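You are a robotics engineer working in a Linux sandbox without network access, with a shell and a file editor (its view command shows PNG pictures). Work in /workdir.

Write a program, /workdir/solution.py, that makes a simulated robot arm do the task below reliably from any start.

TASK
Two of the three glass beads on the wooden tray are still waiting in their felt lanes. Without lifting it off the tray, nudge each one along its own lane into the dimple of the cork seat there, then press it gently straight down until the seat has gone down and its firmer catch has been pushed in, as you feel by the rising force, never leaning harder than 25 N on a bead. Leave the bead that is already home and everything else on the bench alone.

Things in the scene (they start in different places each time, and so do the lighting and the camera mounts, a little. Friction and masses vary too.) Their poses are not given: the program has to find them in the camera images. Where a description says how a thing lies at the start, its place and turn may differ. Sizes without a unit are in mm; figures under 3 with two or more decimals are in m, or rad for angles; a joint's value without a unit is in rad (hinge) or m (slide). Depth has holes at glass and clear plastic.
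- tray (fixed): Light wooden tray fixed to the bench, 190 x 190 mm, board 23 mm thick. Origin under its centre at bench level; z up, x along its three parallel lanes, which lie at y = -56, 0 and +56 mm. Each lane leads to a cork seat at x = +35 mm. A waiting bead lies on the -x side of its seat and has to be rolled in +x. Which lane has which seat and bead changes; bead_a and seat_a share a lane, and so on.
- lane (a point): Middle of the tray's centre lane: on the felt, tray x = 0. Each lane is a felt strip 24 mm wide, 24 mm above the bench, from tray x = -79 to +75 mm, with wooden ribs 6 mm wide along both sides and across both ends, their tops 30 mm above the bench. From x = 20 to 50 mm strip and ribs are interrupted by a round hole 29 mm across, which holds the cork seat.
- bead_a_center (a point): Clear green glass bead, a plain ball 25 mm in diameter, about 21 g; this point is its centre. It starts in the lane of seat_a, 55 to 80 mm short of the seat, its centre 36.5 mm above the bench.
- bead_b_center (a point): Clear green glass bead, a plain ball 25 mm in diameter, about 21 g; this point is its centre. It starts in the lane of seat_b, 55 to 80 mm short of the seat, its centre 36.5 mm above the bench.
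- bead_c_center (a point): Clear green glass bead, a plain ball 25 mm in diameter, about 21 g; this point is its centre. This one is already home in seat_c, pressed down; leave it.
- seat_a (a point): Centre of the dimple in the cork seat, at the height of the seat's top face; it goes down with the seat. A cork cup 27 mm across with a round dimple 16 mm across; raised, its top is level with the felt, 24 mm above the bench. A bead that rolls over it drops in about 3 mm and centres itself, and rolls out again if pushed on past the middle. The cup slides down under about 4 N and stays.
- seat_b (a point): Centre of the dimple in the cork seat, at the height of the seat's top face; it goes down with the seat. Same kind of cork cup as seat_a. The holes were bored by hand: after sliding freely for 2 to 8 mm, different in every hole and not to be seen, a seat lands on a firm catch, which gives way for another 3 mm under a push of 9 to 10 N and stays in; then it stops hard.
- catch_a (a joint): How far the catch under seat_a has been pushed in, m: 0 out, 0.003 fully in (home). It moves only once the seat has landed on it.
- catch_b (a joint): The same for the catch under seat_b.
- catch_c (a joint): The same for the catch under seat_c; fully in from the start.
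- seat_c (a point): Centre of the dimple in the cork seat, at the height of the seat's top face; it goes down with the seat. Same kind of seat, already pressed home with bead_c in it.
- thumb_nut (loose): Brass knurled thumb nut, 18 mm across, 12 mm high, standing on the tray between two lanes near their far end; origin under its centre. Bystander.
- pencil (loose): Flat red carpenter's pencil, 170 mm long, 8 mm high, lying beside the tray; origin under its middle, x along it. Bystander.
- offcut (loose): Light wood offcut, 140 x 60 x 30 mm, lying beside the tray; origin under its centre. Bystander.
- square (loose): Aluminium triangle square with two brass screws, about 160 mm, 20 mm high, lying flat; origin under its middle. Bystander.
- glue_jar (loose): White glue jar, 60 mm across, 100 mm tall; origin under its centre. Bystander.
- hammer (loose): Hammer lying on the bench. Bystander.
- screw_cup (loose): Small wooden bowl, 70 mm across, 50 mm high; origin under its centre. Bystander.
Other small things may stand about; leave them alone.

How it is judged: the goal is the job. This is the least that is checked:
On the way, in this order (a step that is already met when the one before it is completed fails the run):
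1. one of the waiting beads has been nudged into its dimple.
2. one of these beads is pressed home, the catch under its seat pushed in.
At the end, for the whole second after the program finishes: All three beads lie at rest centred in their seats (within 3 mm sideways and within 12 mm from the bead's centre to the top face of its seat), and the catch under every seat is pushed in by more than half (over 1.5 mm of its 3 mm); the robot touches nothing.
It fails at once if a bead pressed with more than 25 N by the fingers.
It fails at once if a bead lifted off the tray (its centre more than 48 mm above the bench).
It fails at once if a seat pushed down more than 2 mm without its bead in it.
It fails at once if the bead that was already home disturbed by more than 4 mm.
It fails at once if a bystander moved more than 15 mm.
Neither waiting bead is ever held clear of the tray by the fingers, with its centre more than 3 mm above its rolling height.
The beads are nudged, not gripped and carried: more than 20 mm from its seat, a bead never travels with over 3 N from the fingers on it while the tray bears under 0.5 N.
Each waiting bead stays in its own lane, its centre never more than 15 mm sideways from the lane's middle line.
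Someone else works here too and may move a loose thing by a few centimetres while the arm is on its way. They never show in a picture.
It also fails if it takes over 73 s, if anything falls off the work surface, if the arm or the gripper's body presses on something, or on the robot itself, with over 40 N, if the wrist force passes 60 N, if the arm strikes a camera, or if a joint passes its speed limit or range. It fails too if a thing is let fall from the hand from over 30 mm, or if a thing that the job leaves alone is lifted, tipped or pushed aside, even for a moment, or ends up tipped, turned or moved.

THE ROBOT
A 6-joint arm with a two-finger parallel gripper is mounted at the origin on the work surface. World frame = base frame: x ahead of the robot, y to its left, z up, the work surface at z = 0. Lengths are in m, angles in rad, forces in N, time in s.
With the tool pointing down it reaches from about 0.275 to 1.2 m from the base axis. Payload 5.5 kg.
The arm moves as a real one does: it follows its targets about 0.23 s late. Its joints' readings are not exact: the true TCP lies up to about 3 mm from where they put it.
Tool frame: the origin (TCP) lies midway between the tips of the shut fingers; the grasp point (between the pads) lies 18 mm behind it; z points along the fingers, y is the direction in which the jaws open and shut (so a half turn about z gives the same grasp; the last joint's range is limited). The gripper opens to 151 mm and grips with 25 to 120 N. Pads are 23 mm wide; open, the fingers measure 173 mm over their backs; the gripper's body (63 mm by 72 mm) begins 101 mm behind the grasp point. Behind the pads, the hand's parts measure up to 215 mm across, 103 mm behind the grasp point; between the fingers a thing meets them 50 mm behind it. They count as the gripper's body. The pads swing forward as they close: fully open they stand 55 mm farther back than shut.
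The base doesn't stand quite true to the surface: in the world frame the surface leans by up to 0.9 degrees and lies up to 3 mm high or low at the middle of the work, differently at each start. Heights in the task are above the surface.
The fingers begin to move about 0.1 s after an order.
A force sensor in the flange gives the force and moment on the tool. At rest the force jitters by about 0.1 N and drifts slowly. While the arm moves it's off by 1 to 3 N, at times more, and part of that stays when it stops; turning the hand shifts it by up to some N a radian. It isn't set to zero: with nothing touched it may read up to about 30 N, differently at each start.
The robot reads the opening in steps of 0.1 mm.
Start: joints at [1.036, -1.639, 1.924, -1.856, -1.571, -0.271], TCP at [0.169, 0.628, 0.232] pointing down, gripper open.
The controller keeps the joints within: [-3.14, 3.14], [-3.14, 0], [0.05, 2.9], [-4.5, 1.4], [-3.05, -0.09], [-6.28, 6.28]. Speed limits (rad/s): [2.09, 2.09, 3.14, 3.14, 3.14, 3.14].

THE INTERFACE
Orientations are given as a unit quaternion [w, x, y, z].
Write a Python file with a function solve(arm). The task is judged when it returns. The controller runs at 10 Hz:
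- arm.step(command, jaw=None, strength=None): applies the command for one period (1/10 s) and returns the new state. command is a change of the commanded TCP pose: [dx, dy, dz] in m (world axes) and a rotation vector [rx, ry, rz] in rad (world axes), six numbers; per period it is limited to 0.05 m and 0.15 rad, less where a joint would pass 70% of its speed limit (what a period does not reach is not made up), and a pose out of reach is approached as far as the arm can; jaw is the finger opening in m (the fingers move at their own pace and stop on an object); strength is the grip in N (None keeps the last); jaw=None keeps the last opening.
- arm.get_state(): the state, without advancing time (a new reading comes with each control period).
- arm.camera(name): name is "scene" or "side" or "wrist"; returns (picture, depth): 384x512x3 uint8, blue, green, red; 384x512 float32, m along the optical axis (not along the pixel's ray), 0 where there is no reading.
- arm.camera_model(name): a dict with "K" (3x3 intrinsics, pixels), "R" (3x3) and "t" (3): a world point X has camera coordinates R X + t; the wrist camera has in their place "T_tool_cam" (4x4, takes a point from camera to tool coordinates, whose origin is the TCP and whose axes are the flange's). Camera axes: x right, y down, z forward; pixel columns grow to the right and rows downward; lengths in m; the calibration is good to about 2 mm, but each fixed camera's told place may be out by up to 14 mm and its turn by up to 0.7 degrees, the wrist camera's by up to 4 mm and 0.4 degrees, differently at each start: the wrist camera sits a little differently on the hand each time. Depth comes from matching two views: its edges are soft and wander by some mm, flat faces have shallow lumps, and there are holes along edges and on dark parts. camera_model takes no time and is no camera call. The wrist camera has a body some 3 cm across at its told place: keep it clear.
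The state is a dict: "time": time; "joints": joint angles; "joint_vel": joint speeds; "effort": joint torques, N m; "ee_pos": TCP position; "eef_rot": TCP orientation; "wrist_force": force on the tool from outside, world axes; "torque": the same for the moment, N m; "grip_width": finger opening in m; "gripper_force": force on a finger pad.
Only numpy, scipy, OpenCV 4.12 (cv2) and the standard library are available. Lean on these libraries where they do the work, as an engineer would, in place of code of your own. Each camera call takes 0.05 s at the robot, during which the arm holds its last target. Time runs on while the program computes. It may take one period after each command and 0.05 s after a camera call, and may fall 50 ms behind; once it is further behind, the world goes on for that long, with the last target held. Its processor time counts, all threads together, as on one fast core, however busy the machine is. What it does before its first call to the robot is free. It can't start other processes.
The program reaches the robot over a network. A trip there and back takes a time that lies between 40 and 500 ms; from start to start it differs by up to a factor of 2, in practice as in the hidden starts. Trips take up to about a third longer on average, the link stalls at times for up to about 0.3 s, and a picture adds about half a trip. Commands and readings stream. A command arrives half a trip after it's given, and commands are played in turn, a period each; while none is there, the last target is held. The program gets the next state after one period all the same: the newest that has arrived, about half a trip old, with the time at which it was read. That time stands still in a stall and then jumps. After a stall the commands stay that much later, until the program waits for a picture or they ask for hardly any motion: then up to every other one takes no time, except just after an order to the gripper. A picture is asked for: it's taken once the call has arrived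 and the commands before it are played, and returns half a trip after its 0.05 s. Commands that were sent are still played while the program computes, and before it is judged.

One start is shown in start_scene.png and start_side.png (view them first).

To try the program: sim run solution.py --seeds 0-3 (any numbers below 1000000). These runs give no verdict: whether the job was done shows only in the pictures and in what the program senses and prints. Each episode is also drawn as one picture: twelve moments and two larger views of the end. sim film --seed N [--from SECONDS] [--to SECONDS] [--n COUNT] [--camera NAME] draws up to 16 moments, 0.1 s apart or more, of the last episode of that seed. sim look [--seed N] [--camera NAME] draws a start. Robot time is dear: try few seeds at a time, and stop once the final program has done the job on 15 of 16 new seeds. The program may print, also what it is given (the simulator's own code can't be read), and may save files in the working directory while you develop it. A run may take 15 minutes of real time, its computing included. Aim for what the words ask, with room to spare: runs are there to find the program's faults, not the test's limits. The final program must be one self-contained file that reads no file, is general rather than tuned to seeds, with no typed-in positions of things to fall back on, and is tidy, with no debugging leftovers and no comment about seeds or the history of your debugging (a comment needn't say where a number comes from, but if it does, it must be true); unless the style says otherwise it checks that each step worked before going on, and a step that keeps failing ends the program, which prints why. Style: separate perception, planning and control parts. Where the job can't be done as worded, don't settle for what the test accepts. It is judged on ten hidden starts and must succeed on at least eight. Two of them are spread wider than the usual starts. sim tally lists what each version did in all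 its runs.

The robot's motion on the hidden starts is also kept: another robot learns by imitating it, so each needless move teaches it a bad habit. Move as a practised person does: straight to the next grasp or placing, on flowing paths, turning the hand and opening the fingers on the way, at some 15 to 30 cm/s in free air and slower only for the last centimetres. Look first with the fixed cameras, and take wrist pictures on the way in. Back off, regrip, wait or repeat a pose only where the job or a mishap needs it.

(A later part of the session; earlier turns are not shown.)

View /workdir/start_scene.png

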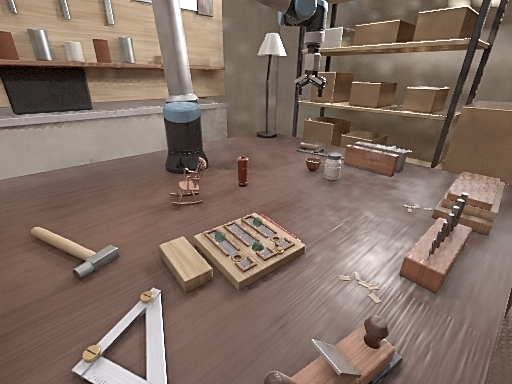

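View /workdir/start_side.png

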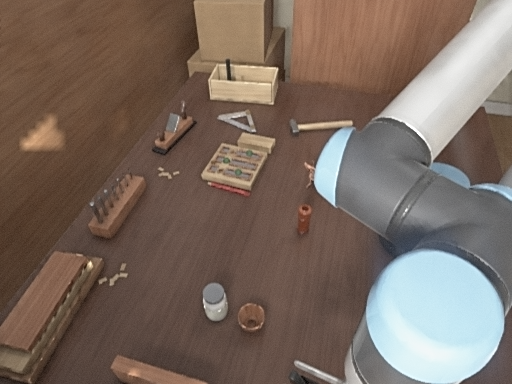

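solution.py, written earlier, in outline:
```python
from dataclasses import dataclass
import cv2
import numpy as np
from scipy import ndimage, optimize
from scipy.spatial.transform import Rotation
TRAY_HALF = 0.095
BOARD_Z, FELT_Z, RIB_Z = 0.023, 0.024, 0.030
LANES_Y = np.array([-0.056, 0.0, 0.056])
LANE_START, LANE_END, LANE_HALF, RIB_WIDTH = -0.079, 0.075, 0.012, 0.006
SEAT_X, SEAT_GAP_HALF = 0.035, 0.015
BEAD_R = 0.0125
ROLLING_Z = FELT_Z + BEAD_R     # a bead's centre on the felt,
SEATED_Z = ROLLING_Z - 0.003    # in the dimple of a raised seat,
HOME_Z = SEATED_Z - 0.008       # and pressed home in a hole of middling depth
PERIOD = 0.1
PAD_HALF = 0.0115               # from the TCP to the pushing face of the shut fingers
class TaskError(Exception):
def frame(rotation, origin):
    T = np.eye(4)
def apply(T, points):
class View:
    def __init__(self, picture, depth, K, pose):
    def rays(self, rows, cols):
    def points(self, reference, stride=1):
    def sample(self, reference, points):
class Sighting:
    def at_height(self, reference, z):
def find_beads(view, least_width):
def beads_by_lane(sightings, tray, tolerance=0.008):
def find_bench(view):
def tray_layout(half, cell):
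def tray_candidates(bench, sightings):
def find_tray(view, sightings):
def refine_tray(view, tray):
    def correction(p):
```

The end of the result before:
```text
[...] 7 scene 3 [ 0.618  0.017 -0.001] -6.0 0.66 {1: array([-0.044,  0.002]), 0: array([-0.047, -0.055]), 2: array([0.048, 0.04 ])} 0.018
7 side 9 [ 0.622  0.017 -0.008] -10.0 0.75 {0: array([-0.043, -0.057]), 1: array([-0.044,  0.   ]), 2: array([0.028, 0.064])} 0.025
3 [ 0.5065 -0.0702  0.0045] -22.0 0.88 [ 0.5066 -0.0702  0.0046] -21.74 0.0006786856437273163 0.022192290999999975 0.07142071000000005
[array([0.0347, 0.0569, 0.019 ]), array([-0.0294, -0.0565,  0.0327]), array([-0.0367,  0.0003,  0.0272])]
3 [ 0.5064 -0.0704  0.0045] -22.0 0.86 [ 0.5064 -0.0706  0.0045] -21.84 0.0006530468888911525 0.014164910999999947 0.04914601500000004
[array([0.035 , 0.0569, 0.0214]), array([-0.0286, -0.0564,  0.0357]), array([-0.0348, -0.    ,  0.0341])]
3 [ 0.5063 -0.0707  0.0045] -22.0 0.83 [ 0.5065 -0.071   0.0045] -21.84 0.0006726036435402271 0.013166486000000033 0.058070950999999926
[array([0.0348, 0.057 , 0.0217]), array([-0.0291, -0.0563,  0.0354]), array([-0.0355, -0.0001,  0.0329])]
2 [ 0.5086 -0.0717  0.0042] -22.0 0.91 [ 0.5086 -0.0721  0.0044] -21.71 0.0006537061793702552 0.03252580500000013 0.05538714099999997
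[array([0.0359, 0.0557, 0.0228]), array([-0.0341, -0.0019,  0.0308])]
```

```bash
cd /workdir; cat > rec.py <<'E'
import pickle,os,glob,numpy as np
class Rec:
    def __init__(s,arm): s.arm=arm; s.log=[]; s.pics=[]; s.cmd=None
    def get_state(s): return s.arm.get_state()
    def camera_model(s,n): return s.arm.camera_model(n)
    def camera(s,n):
        r=s.arm.camera(n); st=s.arm.get_state(); s.pics.append((n,r,s.arm.camera_model(n),st,len(s.log),None if s.cmd is None else s.cmd.copy())); return r
    def step(s,c,jaw=None,strength=None):
        if s.cmd is None: s.cmd=np.array(s.arm.get_state()["ee_pos"])
        s.cmd=s.cmd+np.array(c[:3]); st=s.arm.step(c,jaw=jaw,strength=strength); s.log.append((s.cmd,st)); return st
    def save(s,tag,extra=None):
        i=len(glob.glob(f"/workdir/data/{tag}_*.pkl")); pickle.dump((s.log,s.pics,extra),open(f"/workdir/data/{tag}_{i:02d}.pkl","wb")); print("saved",tag,i)
E
cat solution.py rec.py > ex2.py; cat >> ex2.py <<'E'
def solve(arm):
    arm=Rec(arm); ex={}
    try: run(arm,ex)
    finally: arm.save("ex2",ex)
def run(arm,ex):
    rot=lambda s:Rotation.from_quat(np.roll(s["eef_rot"],-1))
    best=(None,0)
    for n in("side","scene"):
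        m=arm.camera_model(n); T=np.eye(4);T[:3,:3]=m["R"];T[:3,3]=m["t"]
        v=View(*arm.camera(n),m["K"],np.linalg.inv(T)); b=find_beads(v,5); r=find_tray(v,b)
        if r[1]>best[1]: best=r
    tray=best[0]
    s=arm.get_state(); P=[s["ee_pos"].copy(),rot(s)]
    def go(p,T,jaw=None):
        p=apply(tray,p); R=Rotation.from_euler("z",np.arctan2(tray[1,0],tray[0,0]))*Rotation.from_euler("x",np.pi)
        p0,R0=P; dr=(R*R0.inv()).as_rotvec(); n=int(T*10); l=0
        for i in range(1,n+1):
            u=i/n; u=u*u*(3-2*u)
            arm.step(np.r_[(np.array(p)-p0)*(u-l),dr*(u-l)],jaw=jaw); l=u
        P[:]=np.array(p),R
    def look(w=3):
        for _ in range(w): arm.step(np.zeros(6))
        im=arm.camera("wrist"); s=arm.get_state(); m=arm.camera_model("wrist")
        return View(*im,m["K"],frame(rot(s),s["ee_pos"])@m["T_tool_cam"])
    go([-.065,0,.16],3.5,0.); go([-.065,0,.11],.6)
    v=look(); b=find_beads(v,13); tray,sc=find_tray(v,b); tray,r=refine_tray(v,tray); ex["tray"]=tray; ex["touch"]=[]
    for lane,sg in beads_by_lane(b,tray).items():
        x,y,_=sg.at_height(tray,ROLLING_Z); y=LANES_Y[lane]
        if x>.02: continue
        go([x-.033,y,.07],.8); go([x-.033,y,.034],.8); go([SEAT_X-.024-.002,y,.034],1.6)
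        v=look(); print({k:q.at_height(tray,SEATED_Z).round(4) for k,q in beads_by_lane(find_beads(v,13),tray).items()})
        go([SEAT_X-.027,y,.056],.5); go([SEAT_X,y,.056],.5); go([SEAT_X,y,.052],.4)
        for _ in range(4): s=arm.step(np.zeros(6))
        f0=s["wrist_force"][2]; i0=len(arm.log)
        while s["wrist_force"][2]-f0<15 and P[0][2]>.02:
            s=arm.step([0,0,-.0003,0,0,0]); P[0]=P[0]-[0,0,.0003]
        for _ in range(8): s=arm.step(np.zeros(6))
        ex["touch"].append((i0,len(arm.log),f0))
        go([SEAT_X,y,.07],.6); look()
E
sim run ex2.py --seeds 0-2; cat > p1.py <<'E'
import pickle,sys,glob,numpy as np
from solution import *
np.set_printoptions(precision=2,suppress=True,linewidth=200)
for f in sorted(glob.glob("data/ex2_*"))[:2]:
    log,pics,ex=pickle.load(open(f,"rb")); Ti=np.linalg.inv(ex["tray"])
    for i0,i1,f0 in ex["touch"][:1]:
        print(f)
        for c,s in log[i0:i1+4]: print(round(s["time"],2),apply(Ti,c)[2].round(5)*1e3//.01/100,apply(Ti,s["ee_pos"])*1e3,s["wrist_force"]-log[i0][1]["wrist_force"])
E
python3 p1.py
```

```text
seed 0: ran (33.72 s, 0.07 s of it while the program computed)
  peaks (forces smoothed over 0.04 s; joint_speed as a share of its limit): {'wrist_N': 25.94, 'joint_speed': 0.39}
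  printed:
    {2: array([0.0368, 0.0518, 0.0335]), 0: array([ 0.0349, -0.0568,  0.0335])}
    {0: array([ 0.0383, -0.0549,  0.0335]), 2: array([0.0374, 0.0534, 0.0335]), 1: array([ 0.0352, -0.0009,  0.0335])}
    saved ex2 2
seed 1: ran (33.24 s, 0.07 s of it while the program computed)
  peaks (forces smoothed over 0.04 s; joint_speed as a share of its limit): {'wrist_N': 22.45, 'joint_speed': 0.37}
  printed:
    {1: array([0.0378, 0.0012, 0.0335]), 2: array([0.0356, 0.0557, 0.0335]), 0: array([-0.0272, -0.0579,  0.0335])}
    {2: array([0.0378, 0.0508, 0.0335]), 1: array([ 0.0372, -0.0025,  0.0335]), 0: array([ 0.035 , -0.0564,  0.0335])}
    saved ex2 1
seed 2: ran (31.51 s, 0.13 s of it while the program computed)
  peaks (forces smoothed over 0.04 s; joint_speed as a share of its limit): {'wrist_N': 24.69, 'joint_speed': 0.3}
  printed:
    {0: array([ 0.0369, -0.0534,  0.0335]), 2: array([0.0346, 0.0561, 0.0335])}
    {2: array([0.0379, 0.0536, 0.0335]), 0: array([ 0.0373, -0.0548,  0.0335]), 1: array([0.0357, 0.0007, 0.0335])}
    saved ex2 0
seed 0 drawn, picture: /workdir/pics/film_12_0.png
seed 1 drawn, picture: /workdir/pics/film_12_1.png
seed 2 drawn, picture: /workdir/pics/film_12_2.png
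3 run
data/ex2_00.pkl
10.59 51.7 [34.98 56.   52.17] [0. 0. 0.]
10.69 51.39 [35.   56.   52.06] [0.46 0.26 0.18]
10.78 51.1 [35.01 56.   51.91] [ 0.16  0.32 -0.13]
10.88 50.79 [35.01 56.   51.68] [-0.27 -0.24 -0.24]
10.99 50.49 [35.01 56.   51.39] [ 0.73 -0.33 -0.2 ]
11.08 50.2 [35.   55.99 51.13] [ 0.34 -0.31  0.01]
11.19 49.89 [35.   55.99 50.81] [ 0.33 -0.18  0.21]
11.28 49.6 [35.   55.99 50.53] [0.03 0.39 0.64]
11.39 49.29 [35.   55.98 50.21] [-0.13 -0.27  0.29]
11.48 48.99 [35.   55.98 49.93] [ 0.18 -0.06  0.33]
11.59 48.7 [35.   55.98 49.61] [0.2  0.05 0.02]
11.69 48.39 [35.   55.98 49.31] [ 0.06 -0.37  0.27]
11.78 48.09 [35.   55.98 49.04] [ 0.55 -0.09  0.48]
11.88 47.8 [35.   55.97 48.73] [ 0.51 -0.18  0.34]
11.99 47.49 [35.02 55.97 48.43] [ 0.3  -0.01  1.4 ]
12.08 47.19 [35.08 55.98 48.21] [ 0.55 -0.05  1.97]
12.18 46.89 [35.17 55.99 47.99] [0.53 0.29 2.93]
12.29 46.6 [35.25 56.   47.75] [0.37 0.16 3.16]
12.39 46.3 [35.26 56.   47.46] [0.31 0.07 3.66]
12.49 45.99 [35.26 56.   47.16] [ 0.46 -0.31  3.32]
12.59 45.69 [35.26 56.   46.86] [ 0.12 -0.2   3.2 ]
12.69 45.4 [35.26 56.   46.56] [ 0.11 -0.26  3.71]
12.79 45.1 [35.26 56.   46.26] [-0.03  0.08  3.48]
12.88 44.79 [35.26 55.99 45.99] [-0.04  0.19  3.64]
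12.99 44.49 [35.26 55.99 45.66] [ 0.09 -0.11  3.78]
13.07 44.2 [35.26 55.99 45.41] [ 0.22 -0.15  3.81]
13.18 43.89 [35.26 55.99 45.08] [-0.18 -0.06  3.28]
13.29 43.6 [35.26 55.98 44.76] [-0.05  0.44  3.82]
13.39 43.29 [35.26 55.99 44.46] [-0.02  0.19  3.7 ]
13.49 42.99 [35.26 55.98 44.16] [-0.27  0.06  3.68]
13.58 42.7 [35.26 55.98 43.89] [-0.52 -0.17  3.47]
13.69 42.39 [35.26 55.98 43.56] [0.07 0.25 3.5 ]
13.79 42.1 [35.26 55.97 43.26] [ 0.12 -0.12  3.03]
13.89 41.79 [35.26 55.97 42.96] [0.2  0.17 3.26]
13.99 41.49 [35.26 55.97 42.66] [0.28 0.54 3.13]
14.08 41.2 [35.26 55.97 42.39] [0.17 0.48 3.06]
14.19 40.89 [35.26 55.97 42.07] [0.3  0.56 3.4 ]
14.28 40.59 [35.26 55.97 41.79] [0.41 0.56 2.91]
14.39 40.3 [35.26 55.96 41.46] [0.43 0.44 3.35]
14.49 39.99 [35.26 55.96 41.16] [0.59 0.62 3.39]
14.58 39.69 [35.26 55.96 40.89] [0.18 1.01 3.15]
14.69 39.39 [35.34 55.96 40.64] [0.34 0.92 5.14]
14.79 39.1 [35.45 55.98 40.44] [-0.39  0.55  6.67]
14.89 38.8 [35.57 56.   40.26] [-0.57  1.17  8.21]
14.98 38.49 [35.65 56.01 40.06] [-0.75  0.93  8.71]
15.08 38.19 [35.65 56.01 39.78] [-1.02  1.24  8.69]
15.19 37.9 [35.66 56.01 39.46] [-1.07  1.12  8.6 ]
15.29 37.6 [35.66 56.01 39.16] [-1.02  0.94  8.95]
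15.38 37.29 [35.66 56.01 38.88] [-0.75  1.5   8.78]
15.49 36.99 [35.66 56.   38.55] [-0.75  1.3   9.62]
15.58 36.7 [35.66 56.   38.28] [-0.85  1.42  9.29]
15.69 36.39 [35.65 56.   37.95] [-0.72  1.41  9.24]
15.79 36.1 [35.65 56.   37.65] [-1.09  1.24  9.35]
15.89 35.79 [35.66 56.   37.36] [-0.94  1.51  9.28]
15.99 35.49 [35.69 56.   37.09] [-1.37  1.37 10.84]
16.09 35.2 [35.82 56.02 36.9 ] [-1.6   1.72 12.7 ]
16.19 34.89 [35.94 56.03 36.73] [-1.59  1.67 14.5 ]
16.28 34.89 [36.06 56.05 36.57] [-1.72  1.47 15.9 ]
16.39 34.89 [36.19 56.07 36.4 ] [-2.38  1.2  18.15]
16.49 34.89 [36.27 56.08 36.31] [-2.47  1.52 18.68]
16.58 34.89 [36.3  56.09 36.27] [-2.54  1.65 19.32]
16.68 34.89 [36.33 56.09 36.25] [-2.81  1.48 19.01]
16.79 34.89 [36.33 56.09 36.25] [-2.42  1.48 19.28]
16.79 34.89 [36.33 56.09 36.25] [-2.42  1.48 19.28]
16.98 34.89 [36.34 56.09 36.24] [-2.55  1.42 19.35]
17.08 37.49 [36.34 56.09 36.24] [-2.75  1.76 19.45]
17.19 43.99 [36.31 56.08 36.31] [-2.2   1.26 17.48]
17.29 52.44 [35.86 56.   37.  ] [0.22 0.93 5.19]
17.38 60.9 [35.02 55.88 39.17] [-0.41  1.22 -0.67]
data/ex2_01.pkl
10.64 51.7 [34.98 56.   52.09] [0. 0. 0.]
10.74 51.39 [34.99 56.   52.03] [0.25 0.18 0.12]
10.82 51.1 [35.   56.   51.95] [-0.22  0.37 -0.02]
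10.93 50.79 [35.   56.   51.74] [-0.06  0.06  0.01]
11.04 50.49 [35.01 56.   51.46] [-0.03  0.1  -0.11]
11.14 50.2 [35.01 55.99 51.18] [ 0.3   0.4  -0.35]
11.24 49.89 [35.01 55.99 50.88] [-0.1   0.36 -0.42]
11.33 49.6 [35.01 56.   50.61] [-0.04  0.21 -0.14]
11.43 49.29 [35.02 55.99 50.31] [-0.27  0.05 -0.22]
11.53 48.99 [35.02 55.99 50.01] [ 0.33 -0.38 -0.04]
11.64 48.7 [35.03 55.99 49.69] [ 0.3  -0.14 -0.16]
11.73 48.39 [35.03 55.99 49.41] [ 0.12 -0.19 -0.54]
11.84 48.09 [35.04 55.98 49.09] [-0.21 -0.65  0.01]
11.93 47.8 [35.04 55.98 48.81] [ 0.09 -0.46 -0.2 ]
12.03 47.49 [35.05 55.98 48.51] [ 0.35 -0.6  -0.17]
12.14 47.19 [35.05 55.98 48.19] [-0.2  -0.31 -0.35]
12.24 46.89 [35.05 55.97 47.89] [-0.09 -0.29  0.15]
12.34 46.6 [35.06 55.97 47.59] [-0.02 -0.53 -0.15]
12.43 46.3 [35.06 55.97 47.31] [-0.36 -0.67  0.33]
12.53 45.99 [35.06 55.97 47.01] [-0.43 -0.22  0.37]
12.63 45.69 [35.07 55.97 46.71] [-0.51  0.11  0.97]
12.74 45.4 [35.07 55.97 46.39] [-0.7  -0.1   0.94]
12.84 45.1 [35.08 55.96 46.09] [-0.35  0.34  0.4 ]
12.94 44.79 [35.1  55.95 45.8 ] [-0.32  0.24  0.93]
13.04 44.49 [35.15 55.92 45.55] [-0.59  0.09  2.01]
13.14 44.2 [35.23 55.87 45.33] [-0.64  0.17  3.29]
13.24 43.89 [35.3  55.82 45.1 ] [-0.69 -0.07  3.76]
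13.34 43.6 [35.32 55.81 44.82] [-0.55  0.46  3.79]
13.43 43.29 [35.32 55.81 44.55] [-0.65  0.33  3.88]
13.53 42.99 [35.33 55.81 44.25] [-0.58  0.37  4.06]
13.62 42.7 [35.33 55.81 43.97] [-0.14  0.34  3.67]
13.73 42.39 [35.34 55.8  43.65] [-0.59  0.48  3.54]
13.83 42.1 [35.34 55.8  43.35] [-0.11  0.25  3.12]
13.94 41.79 [35.34 55.8  43.02] [-0.53  0.54  2.82]
14.03 41.49 [35.34 55.8  42.74] [-0.46  0.77  2.97]
14.14 41.2 [35.35 55.8  42.42] [-0.83  0.56  3.28]
14.24 40.89 [35.35 55.79 42.12] [-0.46  0.88  3.4 ]
14.33 40.59 [35.36 55.79 41.84] [-0.68  0.17  3.25]
14.43 40.3 [35.36 55.79 41.54] [-0.82  0.58  2.78]
14.53 39.99 [35.36 55.79 41.24] [-0.97  0.55  2.93]
14.62 39.69 [35.37 55.79 40.97] [-0.66  0.76  2.86]
14.73 39.39 [35.37 55.79 40.64] [-0.91  0.84  3.18]
14.84 39.1 [35.38 55.79 40.32] [-0.6   0.73  3.39]
14.93 38.8 [35.38 55.78 40.04] [-1.11  0.92  3.24]
15.03 38.49 [35.38 55.78 39.74] [-0.79  0.3   3.3 ]
15.14 38.19 [35.39 55.78 39.42] [-0.83  0.06  3.38]
15.24 37.9 [35.39 55.78 39.12] [-0.67  0.42  2.93]
15.33 37.6 [35.39 55.78 38.84] [-0.9   0.15  2.7 ]
15.44 37.29 [35.4  55.78 38.52] [-0.49  0.08  3.46]
15.53 36.99 [35.4  55.78 38.24] [-0.75  0.19  2.8 ]
15.63 36.7 [35.46 55.74 37.99] [-1.09 -0.12  4.12]
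15.73 36.39 [35.56 55.67 37.8 ] [-1.23  0.38  5.85]
15.83 36.1 [35.66 55.61 37.62] [-1.7   0.27  7.64]
15.94 35.79 [35.75 55.56 37.38] [-1.78  0.2   8.35]
16.04 35.49 [35.76 55.55 37.1 ] [-2.4   0.19  8.04]
16.13 35.2 [35.76 55.55 36.82] [-2.39  0.08  8.32]
16.23 34.89 [35.77 55.55 36.53] [-2.22  0.1   8.55]
16.33 34.6 [35.77 55.55 36.23] [-1.96  0.25  8.68]
16.43 34.29 [35.77 55.55 35.92] [-2.04  0.01  8.72]
16.54 33.99 [35.78 55.54 35.6 ] [-2.3   0.06  8.8 ]
16.63 33.7 [35.78 55.54 35.32] [-1.92  0.3   8.47]
16.74 33.39 [35.78 55.54 35.  ] [-1.96  0.43  9.01]
16.84 33.09 [35.79 55.54 34.7 ] [-2.05  0.12  8.56]
16.93 32.8 [35.81 55.52 34.44] [-2.1   0.27  9.89]
17.04 32.49 [35.93 55.45 34.23] [-2.75 -0.09 11.71]
17.14 32.2 [36.04 55.38 34.04] [-2.92  0.31 13.7 ]
17.23 31.89 [36.15 55.3  33.89] [-3.08  0.55 15.95]
17.34 31.89 [36.28 55.22 33.71] [-3.7   0.39 17.46]
17.44 31.89 [36.39 55.15 33.53] [-3.91  0.63 20.09]
17.54 31.89 [36.48 55.09 33.41] [-4.28  0.77 21.37]
17.64 31.89 [36.53 55.06 33.36] [-4.24  0.74 21.69]
17.73 31.89 [36.55 55.05 33.34] [-4.4   1.01 22.08]
17.84 31.89 [36.56 55.04 33.33] [-4.46  1.02 22.09]
17.93 31.89 [36.56 55.04 33.32] [-4.44  1.19 22.17]
18.04 31.89 [36.57 55.03 33.32] [-4.47  0.82 22.16]
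18.14 34.71 [36.57 55.04 33.32] [-4.37  0.62 22.01]
18.23 41.78 [36.56 55.04 33.33] [-4.28  0.88 21.94]
18.34 50.95 [36.26 55.24 33.83] [-1.33  0.73 10.81]
18.43 60.11 [35.45 55.75 35.6 ] [-0.97  0.15 -1.14]
```

```bash
cd /workdir; cat > p2.py <<'E'
import pickle,sys,glob,numpy as np
from solution import *
np.set_printoptions(precision=2,suppress=True,linewidth=200)
out=[]
for f in sorted(glob.glob("data/ex2_*")):
    log,pics,ex=pickle.load(open(f,"rb")); Ti=np.linalg.inv(ex["tray"]); print(f)
    for i0,i1,f0 in ex["touch"]:
        z=np.array([apply(Ti,s["ee_pos"])[2] for c,s in log[i0:i1]]);F=np.array([s["wrist_force"][2]-f0 for c,s in log[i0:i1]])
        k=np.argmax(F>2.2); print(" touch",(np.interp(2,F[k-1:k+1],z[k-1:k+1])*1e3+.2-46.1).round(2), "Fend",F[-1].round(1))
    row=[]
    for n,(im,dep),m,st,_,cmd in pics[2:]:
        v=View(im,dep,m["K"],m["T_tool_cam"]); P=v.points(np.eye(4))*1e3
        face=P[(abs(P[:,1])<18)&(abs(P[:,0]-11.5)<6)&(P[:,2]>-28)&(P[:,2]<-12)]
        x=np.median(face[:,0]); y=np.mean(np.percentile(face[:,1],[5,95]))
        shelf=P[(abs(P[:,1]-y)<8)&(abs(P[:,0]-x+11.5)<5)&(P[:,2]>-50)&(P[:,2]<-28)]
        tip=P[(abs(P[:,1]-y)<8)&(abs(P[:,0]-x)<1.5)&(P[:,2]>-20)&(P[:,2]<8)]
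        # silhouette: count of pixels hiding what lies behind the tip
        print("  ",np.array([x,y,np.median(shelf[:,2]),np.percentile(tip[:,2],95)]),len(face),len(shelf),"resid",(st["ee_pos"]-cmd)*1e3)
        row.append(np.vstack([cv2.resize(im[150:230,200:280],None,fx=5,fy=5,interpolation=0),cv2.resize(cv2.applyColorMap(np.clip((dep[150:230,200:280]-.19)*3000,0,255).astype('u1'),2),None,fx=5,fy=5,interpolation=0)]))
    out.append(np.hstack(row))
cv2.imwrite("a.png",np.vstack(out))
E
python3 p2.py
```

View /workdir/a.png

View /workdir/pics/film_12_1.png

```text
data/ex2_00.pkl
 touch 2.5 Fend 19.9
 touch 1.9 Fend 24.3
   [  9.96   1.82 -40.59  -2.24] 246 292 resid [-0.05 -0.    0.59]
   [  9.86   1.3  -40.98   5.2 ] 267 312 resid [-0.19  0.06 -0.  ]
   [  9.78   1.62 -40.81  -3.68] 275 292 resid [ 0.08 -0.01 -0.44]
   [  9.62   1.42 -40.76   6.42] 247 287 resid [-0.5   0.16  0.  ]
   [  9.7    1.55 -40.54  -3.02] 253 285 resid [ 0.07 -0.02 -0.4 ]
data/ex2_01.pkl
 touch -0.36 Fend 22.1
 touch -0.06 Fend 21.4
   [ 11.33  -1.1  -42.72  -5.1 ] 241 304 resid [-0.03  0.02  0.6 ]
   [ 10.95  -1.74 -42.69   1.18] 272 325 resid [-0.17 -0.07  0.  ]
   [ 11.27  -0.98 -42.68  -4.06] 252 309 resid [ 0.06 -0.01 -0.45]
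   [ 11.36  -1.69 -42.66  -0.72] 264 321 resid [-0.17 -0.07 -0.  ]
   [ 11.31  -1.52 -42.7   -4.09] 243 324 resid [ 0.07 -0.03 -0.36]
data/ex2_02.pkl
 touch -0.22 Fend 22.8
 touch -0.62 Fend 26.0
   [ 11.14   2.11 -43.4   -5.76] 228 294 resid [-0.03  0.01  0.57]
   [ 11.02   1.48 -43.13   0.96] 246 310 resid [-0.16  0.06  0.  ]
   [ 10.98   2.05 -43.3   -4.86] 252 317 resid [ 0.05 -0.03 -0.45]
   [ 11.11   1.8  -43.23   0.19] 258 332 resid [-0.38  0.15  0.01]
   [ 10.97   1.74 -42.67  -5.3 ] 249 298 resid [ 0.04 -0.02 -0.28]
```

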